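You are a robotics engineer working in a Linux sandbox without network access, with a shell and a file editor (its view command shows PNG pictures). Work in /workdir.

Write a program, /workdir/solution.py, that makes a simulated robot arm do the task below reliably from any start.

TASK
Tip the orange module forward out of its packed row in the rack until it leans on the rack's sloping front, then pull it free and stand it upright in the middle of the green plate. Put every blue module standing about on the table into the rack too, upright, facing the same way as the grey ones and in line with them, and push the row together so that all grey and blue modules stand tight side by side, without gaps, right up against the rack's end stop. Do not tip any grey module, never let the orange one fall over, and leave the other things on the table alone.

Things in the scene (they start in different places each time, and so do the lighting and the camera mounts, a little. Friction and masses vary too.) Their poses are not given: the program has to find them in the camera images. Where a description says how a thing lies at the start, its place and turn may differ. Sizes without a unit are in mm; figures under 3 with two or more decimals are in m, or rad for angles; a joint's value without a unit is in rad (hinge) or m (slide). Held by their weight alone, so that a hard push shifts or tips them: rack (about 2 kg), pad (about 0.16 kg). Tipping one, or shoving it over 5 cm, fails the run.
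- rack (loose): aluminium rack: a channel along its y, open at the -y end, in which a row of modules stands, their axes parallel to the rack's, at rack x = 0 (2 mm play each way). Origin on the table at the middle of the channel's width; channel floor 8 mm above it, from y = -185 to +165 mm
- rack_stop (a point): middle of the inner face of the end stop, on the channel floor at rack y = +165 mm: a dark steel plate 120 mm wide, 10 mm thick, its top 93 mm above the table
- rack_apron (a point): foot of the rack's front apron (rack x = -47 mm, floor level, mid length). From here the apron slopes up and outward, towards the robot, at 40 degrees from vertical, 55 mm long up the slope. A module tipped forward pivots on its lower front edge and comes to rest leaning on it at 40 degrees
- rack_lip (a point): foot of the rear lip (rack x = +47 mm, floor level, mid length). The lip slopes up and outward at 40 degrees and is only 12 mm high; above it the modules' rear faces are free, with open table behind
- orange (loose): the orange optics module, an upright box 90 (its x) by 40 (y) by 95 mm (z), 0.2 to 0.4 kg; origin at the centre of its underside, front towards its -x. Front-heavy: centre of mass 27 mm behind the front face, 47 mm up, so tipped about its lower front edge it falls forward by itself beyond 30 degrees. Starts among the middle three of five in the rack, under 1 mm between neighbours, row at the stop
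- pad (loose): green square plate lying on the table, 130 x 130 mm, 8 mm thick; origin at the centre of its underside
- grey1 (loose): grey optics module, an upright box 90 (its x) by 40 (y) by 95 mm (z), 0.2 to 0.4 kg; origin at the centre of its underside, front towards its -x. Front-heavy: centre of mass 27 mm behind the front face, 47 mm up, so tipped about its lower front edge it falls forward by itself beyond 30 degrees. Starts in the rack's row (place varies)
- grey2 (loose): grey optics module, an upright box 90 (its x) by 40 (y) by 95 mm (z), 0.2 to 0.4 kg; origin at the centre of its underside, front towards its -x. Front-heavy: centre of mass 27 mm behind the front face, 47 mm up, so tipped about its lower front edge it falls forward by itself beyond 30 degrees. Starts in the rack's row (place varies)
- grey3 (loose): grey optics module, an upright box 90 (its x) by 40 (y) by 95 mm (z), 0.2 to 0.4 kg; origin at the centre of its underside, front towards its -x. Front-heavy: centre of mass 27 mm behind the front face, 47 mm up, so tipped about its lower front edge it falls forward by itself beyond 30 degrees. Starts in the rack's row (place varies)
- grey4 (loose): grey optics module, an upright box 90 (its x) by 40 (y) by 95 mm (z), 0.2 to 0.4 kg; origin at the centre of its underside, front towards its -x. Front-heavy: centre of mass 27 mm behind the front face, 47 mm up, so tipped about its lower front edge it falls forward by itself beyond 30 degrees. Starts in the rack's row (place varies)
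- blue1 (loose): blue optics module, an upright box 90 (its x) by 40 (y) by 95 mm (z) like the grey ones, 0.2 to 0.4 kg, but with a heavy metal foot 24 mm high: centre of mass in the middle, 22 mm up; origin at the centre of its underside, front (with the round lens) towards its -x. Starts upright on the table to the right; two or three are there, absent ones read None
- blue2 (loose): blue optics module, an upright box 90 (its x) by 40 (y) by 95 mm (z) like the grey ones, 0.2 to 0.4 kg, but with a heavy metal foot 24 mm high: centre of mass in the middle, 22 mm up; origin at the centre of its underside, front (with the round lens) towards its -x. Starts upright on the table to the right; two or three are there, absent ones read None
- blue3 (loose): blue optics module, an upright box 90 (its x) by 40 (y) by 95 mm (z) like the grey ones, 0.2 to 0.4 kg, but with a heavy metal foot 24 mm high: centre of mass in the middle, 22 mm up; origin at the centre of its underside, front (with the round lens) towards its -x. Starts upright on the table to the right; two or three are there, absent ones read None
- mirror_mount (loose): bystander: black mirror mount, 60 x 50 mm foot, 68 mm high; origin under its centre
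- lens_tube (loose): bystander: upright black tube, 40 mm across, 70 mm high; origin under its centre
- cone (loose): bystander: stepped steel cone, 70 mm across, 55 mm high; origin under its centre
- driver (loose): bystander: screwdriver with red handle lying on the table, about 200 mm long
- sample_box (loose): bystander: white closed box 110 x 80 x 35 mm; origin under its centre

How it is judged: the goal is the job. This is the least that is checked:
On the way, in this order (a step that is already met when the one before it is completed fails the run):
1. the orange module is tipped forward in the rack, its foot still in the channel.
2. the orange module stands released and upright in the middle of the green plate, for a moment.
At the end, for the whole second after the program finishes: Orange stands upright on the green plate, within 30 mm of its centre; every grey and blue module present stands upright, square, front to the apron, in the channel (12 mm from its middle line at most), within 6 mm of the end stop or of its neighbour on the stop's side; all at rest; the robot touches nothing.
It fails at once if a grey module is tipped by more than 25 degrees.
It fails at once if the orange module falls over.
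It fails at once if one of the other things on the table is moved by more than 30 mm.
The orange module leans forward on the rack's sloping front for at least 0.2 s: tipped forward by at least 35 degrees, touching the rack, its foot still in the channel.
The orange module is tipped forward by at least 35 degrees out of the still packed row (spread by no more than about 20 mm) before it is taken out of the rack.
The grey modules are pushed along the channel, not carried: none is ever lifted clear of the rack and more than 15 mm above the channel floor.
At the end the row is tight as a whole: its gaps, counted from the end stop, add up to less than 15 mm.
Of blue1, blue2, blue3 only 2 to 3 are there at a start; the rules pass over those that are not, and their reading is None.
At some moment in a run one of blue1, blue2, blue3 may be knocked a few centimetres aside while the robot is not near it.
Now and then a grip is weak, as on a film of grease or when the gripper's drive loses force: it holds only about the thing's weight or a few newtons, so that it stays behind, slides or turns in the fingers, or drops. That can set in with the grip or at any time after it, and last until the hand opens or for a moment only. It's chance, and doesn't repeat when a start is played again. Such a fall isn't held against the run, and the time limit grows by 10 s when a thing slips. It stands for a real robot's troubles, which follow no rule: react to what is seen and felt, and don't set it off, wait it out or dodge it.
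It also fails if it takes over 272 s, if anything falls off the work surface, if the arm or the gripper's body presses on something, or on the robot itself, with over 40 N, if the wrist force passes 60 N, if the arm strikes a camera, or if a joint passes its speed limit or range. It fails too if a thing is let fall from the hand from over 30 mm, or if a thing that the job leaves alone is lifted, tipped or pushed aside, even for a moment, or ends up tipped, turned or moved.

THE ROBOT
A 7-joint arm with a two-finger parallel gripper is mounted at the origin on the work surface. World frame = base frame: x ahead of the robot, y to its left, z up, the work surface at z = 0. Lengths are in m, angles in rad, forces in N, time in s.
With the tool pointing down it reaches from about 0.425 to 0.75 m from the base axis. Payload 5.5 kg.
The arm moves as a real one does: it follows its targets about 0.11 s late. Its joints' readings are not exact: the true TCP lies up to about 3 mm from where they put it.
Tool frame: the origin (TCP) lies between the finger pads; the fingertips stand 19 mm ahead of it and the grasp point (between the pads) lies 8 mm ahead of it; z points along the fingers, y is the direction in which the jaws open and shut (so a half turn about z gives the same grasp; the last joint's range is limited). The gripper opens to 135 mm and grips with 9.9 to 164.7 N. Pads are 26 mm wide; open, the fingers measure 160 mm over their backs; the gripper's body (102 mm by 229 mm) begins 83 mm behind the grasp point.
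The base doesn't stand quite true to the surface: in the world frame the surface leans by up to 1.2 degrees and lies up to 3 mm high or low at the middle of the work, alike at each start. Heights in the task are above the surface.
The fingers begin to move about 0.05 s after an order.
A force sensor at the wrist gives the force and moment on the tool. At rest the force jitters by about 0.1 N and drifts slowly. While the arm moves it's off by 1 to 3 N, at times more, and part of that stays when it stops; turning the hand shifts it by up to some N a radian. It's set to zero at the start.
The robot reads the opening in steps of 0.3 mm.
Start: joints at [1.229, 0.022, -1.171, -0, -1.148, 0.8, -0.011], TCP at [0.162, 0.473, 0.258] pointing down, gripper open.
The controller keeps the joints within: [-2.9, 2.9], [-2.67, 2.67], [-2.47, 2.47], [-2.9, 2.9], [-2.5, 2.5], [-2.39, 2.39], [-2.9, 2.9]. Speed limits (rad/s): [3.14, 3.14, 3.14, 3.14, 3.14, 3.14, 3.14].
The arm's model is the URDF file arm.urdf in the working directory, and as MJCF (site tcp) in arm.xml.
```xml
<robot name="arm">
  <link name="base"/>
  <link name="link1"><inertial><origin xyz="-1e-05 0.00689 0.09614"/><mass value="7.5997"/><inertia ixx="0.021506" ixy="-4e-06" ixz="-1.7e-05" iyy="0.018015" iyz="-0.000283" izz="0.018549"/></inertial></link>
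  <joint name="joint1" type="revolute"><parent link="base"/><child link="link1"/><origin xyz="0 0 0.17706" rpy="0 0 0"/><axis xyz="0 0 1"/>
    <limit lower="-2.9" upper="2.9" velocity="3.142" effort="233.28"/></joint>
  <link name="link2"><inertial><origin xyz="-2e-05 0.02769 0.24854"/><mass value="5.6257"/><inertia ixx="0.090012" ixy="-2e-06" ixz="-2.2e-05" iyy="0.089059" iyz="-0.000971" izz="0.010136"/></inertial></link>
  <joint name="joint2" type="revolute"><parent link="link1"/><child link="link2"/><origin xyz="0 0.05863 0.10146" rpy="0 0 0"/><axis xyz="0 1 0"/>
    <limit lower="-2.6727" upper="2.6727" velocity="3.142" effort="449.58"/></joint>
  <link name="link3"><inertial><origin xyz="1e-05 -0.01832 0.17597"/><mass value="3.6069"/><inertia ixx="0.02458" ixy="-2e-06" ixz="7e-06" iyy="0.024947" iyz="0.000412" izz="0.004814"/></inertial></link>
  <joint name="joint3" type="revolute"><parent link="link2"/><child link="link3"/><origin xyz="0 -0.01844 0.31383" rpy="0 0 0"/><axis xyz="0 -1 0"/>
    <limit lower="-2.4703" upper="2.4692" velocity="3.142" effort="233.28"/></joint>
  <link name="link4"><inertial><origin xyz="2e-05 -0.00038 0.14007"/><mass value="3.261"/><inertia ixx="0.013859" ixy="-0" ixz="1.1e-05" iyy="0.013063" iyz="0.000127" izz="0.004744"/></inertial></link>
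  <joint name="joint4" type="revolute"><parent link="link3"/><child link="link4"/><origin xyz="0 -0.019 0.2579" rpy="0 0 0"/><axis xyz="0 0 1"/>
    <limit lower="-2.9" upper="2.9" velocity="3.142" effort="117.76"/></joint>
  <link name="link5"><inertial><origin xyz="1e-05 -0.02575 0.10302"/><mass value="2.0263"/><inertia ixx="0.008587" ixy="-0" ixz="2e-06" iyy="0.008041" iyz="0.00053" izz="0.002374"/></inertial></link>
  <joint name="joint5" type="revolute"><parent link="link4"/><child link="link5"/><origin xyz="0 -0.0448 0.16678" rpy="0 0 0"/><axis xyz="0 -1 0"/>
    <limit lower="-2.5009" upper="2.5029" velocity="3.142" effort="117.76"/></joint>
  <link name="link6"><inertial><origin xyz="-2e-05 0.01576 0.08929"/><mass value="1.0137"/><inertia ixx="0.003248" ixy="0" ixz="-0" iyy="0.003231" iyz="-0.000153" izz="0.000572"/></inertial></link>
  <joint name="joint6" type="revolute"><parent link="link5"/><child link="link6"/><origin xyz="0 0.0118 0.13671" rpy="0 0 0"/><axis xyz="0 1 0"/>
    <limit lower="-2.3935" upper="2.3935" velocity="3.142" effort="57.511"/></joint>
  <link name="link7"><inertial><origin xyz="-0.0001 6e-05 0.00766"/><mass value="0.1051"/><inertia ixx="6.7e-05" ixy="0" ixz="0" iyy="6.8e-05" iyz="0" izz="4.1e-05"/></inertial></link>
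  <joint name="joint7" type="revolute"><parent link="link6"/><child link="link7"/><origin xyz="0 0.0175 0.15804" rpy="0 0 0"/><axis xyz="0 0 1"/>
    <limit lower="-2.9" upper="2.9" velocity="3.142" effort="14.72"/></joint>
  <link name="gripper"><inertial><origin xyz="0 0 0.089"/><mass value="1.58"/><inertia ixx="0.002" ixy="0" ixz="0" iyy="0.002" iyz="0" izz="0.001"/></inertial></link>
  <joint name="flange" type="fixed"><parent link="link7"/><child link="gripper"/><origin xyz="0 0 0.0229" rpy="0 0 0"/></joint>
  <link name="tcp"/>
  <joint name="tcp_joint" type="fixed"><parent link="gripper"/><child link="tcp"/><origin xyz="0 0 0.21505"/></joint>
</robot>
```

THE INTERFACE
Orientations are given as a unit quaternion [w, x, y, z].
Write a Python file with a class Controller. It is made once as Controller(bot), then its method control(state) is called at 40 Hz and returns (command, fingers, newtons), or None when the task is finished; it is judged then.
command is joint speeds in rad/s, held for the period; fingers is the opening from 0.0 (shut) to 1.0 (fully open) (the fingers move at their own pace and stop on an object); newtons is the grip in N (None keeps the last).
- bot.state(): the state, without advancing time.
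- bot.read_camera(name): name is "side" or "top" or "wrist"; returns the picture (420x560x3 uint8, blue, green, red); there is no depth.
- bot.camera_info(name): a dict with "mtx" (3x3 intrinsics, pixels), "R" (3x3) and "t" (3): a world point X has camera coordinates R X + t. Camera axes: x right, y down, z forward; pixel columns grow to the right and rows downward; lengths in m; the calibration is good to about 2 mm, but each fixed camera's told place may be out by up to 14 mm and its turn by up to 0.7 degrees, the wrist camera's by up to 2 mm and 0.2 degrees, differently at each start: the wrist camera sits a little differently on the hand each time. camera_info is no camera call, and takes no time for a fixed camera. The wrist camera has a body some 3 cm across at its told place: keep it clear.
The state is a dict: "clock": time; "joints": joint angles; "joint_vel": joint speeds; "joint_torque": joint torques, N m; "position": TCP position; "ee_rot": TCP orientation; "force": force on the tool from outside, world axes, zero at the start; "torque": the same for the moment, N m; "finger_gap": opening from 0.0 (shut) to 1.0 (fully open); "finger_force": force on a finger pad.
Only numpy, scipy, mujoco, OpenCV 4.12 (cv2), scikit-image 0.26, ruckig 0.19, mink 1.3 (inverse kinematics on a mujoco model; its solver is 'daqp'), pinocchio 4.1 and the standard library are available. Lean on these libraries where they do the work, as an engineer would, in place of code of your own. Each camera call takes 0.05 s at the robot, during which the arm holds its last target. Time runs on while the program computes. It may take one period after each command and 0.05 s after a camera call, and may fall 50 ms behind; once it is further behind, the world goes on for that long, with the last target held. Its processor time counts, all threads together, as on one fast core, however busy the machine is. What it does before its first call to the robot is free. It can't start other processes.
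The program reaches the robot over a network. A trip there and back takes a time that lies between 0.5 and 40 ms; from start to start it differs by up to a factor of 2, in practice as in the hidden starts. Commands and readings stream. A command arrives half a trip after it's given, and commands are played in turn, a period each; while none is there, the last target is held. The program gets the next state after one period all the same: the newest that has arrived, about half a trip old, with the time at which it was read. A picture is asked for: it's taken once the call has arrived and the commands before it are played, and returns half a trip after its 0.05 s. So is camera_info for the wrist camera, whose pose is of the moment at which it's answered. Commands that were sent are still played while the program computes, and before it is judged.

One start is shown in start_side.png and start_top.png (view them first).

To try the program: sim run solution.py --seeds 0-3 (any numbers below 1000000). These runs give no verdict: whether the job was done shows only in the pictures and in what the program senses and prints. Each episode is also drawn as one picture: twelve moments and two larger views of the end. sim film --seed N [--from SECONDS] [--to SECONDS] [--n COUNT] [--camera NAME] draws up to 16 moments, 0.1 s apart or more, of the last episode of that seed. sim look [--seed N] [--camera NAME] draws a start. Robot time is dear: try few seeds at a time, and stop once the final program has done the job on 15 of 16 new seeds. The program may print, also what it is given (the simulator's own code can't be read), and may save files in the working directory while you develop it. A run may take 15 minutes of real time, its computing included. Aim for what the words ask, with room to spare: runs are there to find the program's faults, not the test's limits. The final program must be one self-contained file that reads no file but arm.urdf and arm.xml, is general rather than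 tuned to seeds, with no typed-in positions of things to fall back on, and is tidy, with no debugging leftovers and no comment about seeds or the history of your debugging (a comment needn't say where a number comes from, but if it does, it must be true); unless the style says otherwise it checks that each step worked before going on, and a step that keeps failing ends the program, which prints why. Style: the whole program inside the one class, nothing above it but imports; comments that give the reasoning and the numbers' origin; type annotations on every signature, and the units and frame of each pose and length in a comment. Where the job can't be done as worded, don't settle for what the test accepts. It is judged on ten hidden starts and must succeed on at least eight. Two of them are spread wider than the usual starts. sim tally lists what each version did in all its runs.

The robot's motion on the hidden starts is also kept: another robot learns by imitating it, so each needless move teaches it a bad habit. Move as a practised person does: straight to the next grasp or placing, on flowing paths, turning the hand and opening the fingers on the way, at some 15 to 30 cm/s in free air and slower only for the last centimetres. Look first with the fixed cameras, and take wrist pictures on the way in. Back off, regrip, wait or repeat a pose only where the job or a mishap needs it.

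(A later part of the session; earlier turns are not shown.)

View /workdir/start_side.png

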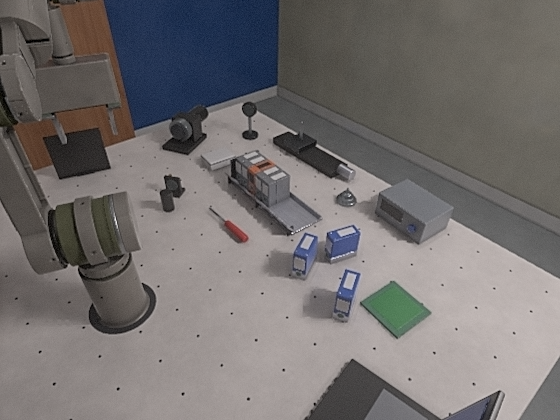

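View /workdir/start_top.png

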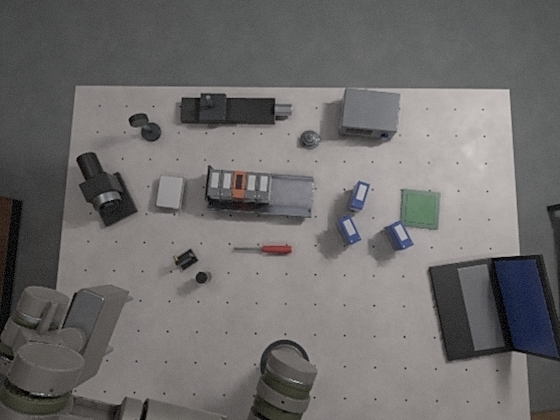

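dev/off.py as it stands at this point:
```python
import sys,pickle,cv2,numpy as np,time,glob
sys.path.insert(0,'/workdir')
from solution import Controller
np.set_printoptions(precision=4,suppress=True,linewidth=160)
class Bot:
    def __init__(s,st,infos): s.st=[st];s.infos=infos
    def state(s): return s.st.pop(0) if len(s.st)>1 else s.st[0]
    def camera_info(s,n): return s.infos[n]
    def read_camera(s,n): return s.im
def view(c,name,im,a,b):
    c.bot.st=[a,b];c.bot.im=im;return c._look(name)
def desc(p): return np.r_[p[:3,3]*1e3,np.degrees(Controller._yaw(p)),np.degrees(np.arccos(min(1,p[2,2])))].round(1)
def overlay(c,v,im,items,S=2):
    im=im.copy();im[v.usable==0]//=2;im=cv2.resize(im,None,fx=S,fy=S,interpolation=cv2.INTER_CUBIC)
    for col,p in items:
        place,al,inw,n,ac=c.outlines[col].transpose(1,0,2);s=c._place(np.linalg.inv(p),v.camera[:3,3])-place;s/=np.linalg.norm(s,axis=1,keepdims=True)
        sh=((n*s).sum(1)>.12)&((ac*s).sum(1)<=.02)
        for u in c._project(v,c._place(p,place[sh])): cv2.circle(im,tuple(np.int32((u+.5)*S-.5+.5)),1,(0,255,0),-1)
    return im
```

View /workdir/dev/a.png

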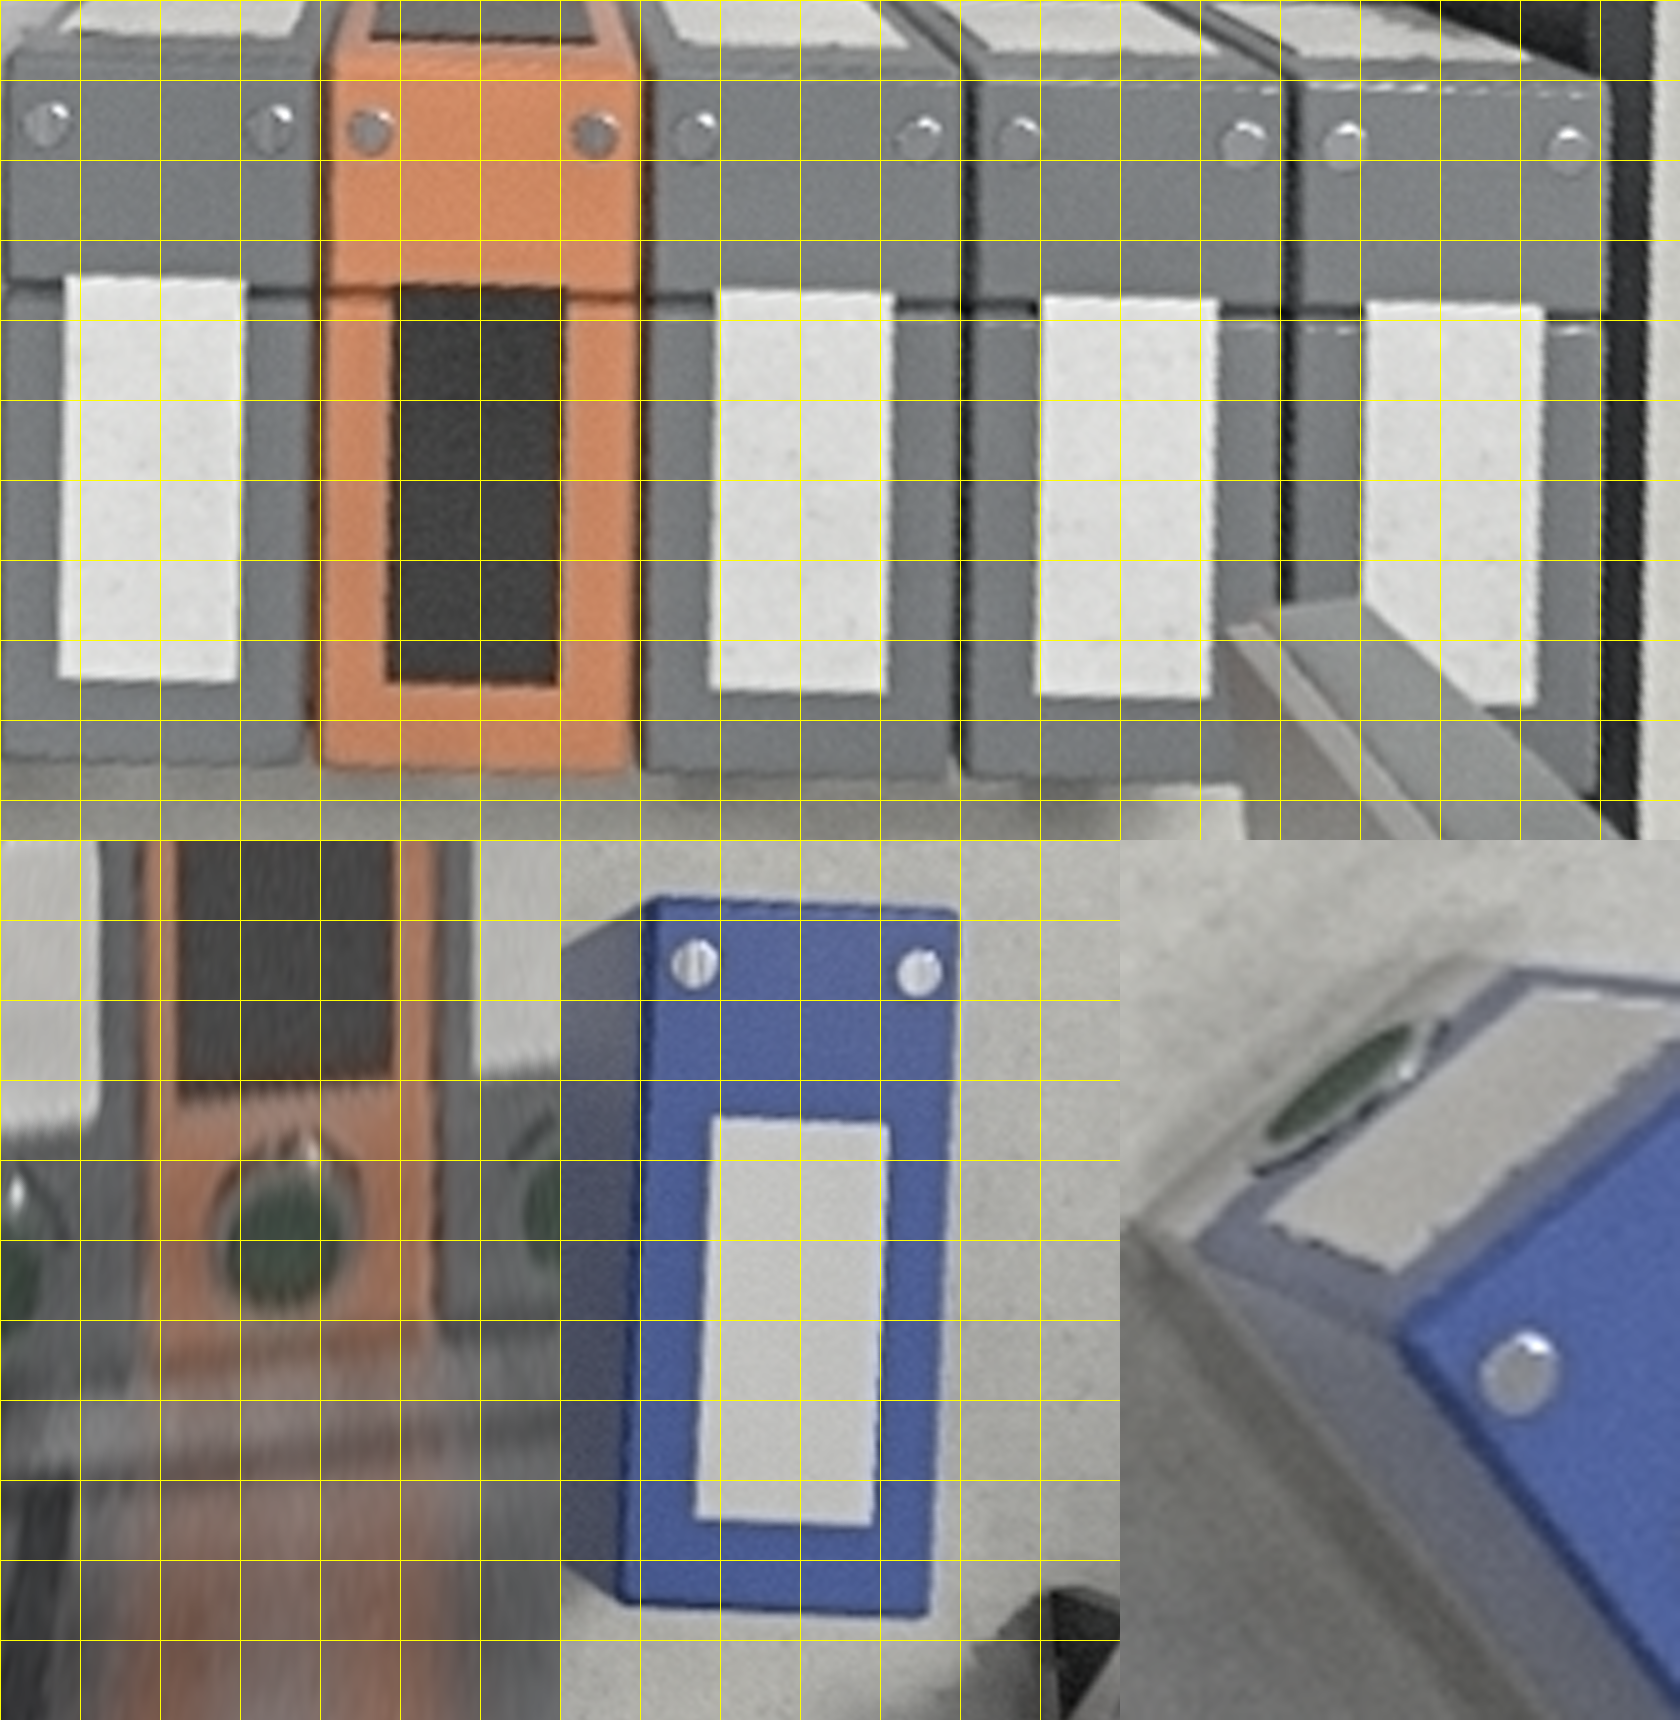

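```bash
cd /workdir; cat > dev/t2.py <<'E'
from off import *
l,p=pickle.load(open('data/p1.pkl','rb'));d={x['tag']:x for x in p}
c=Controller(Bot(d['w0']['c'],{'wrist':d['w0']['info'],'top':d['t0']['info']}))
c.bot.im=d['t0']['im'];v=c._look('top');a=np.array([.5,0,0])
for k in('orange','blue'): print(c._labels(v,k,a,.75))
print(c._green(v,a,.75) is None)
e=d['pad'];w=view(c,'wrist',e['im'],e['a'],e['b']);e=d['rack'];w2=view(c,'wrist',e['im'],e['a'],e['b'])
f=lambda x,g:np.uint8(np.clip(x*g+60,0,255))
A=np.hstack([cv2.resize(f(v.contrast[k],g)[120:260,190:470],None,fx=2,fy=2,interpolation=0) for k,g in(('orange',2),('blue',2),('green',5))])
B=np.hstack([f(w2.contrast['orange'],2),f(w.contrast['blue'],2),f(w.contrast['green'],5)])
cv2.imwrite('dev/a.png',np.vstack([A,B]))
E
python dev/t2.py
```

View /workdir/dev/a.png

```text
[(array([0.6379, 0.1154, 0.095 ]), np.float64(2.922923692276695))]
[(array([ 0.6474, -0.1802,  0.095 ]), np.float64(0.32175053946722293))]
False
```

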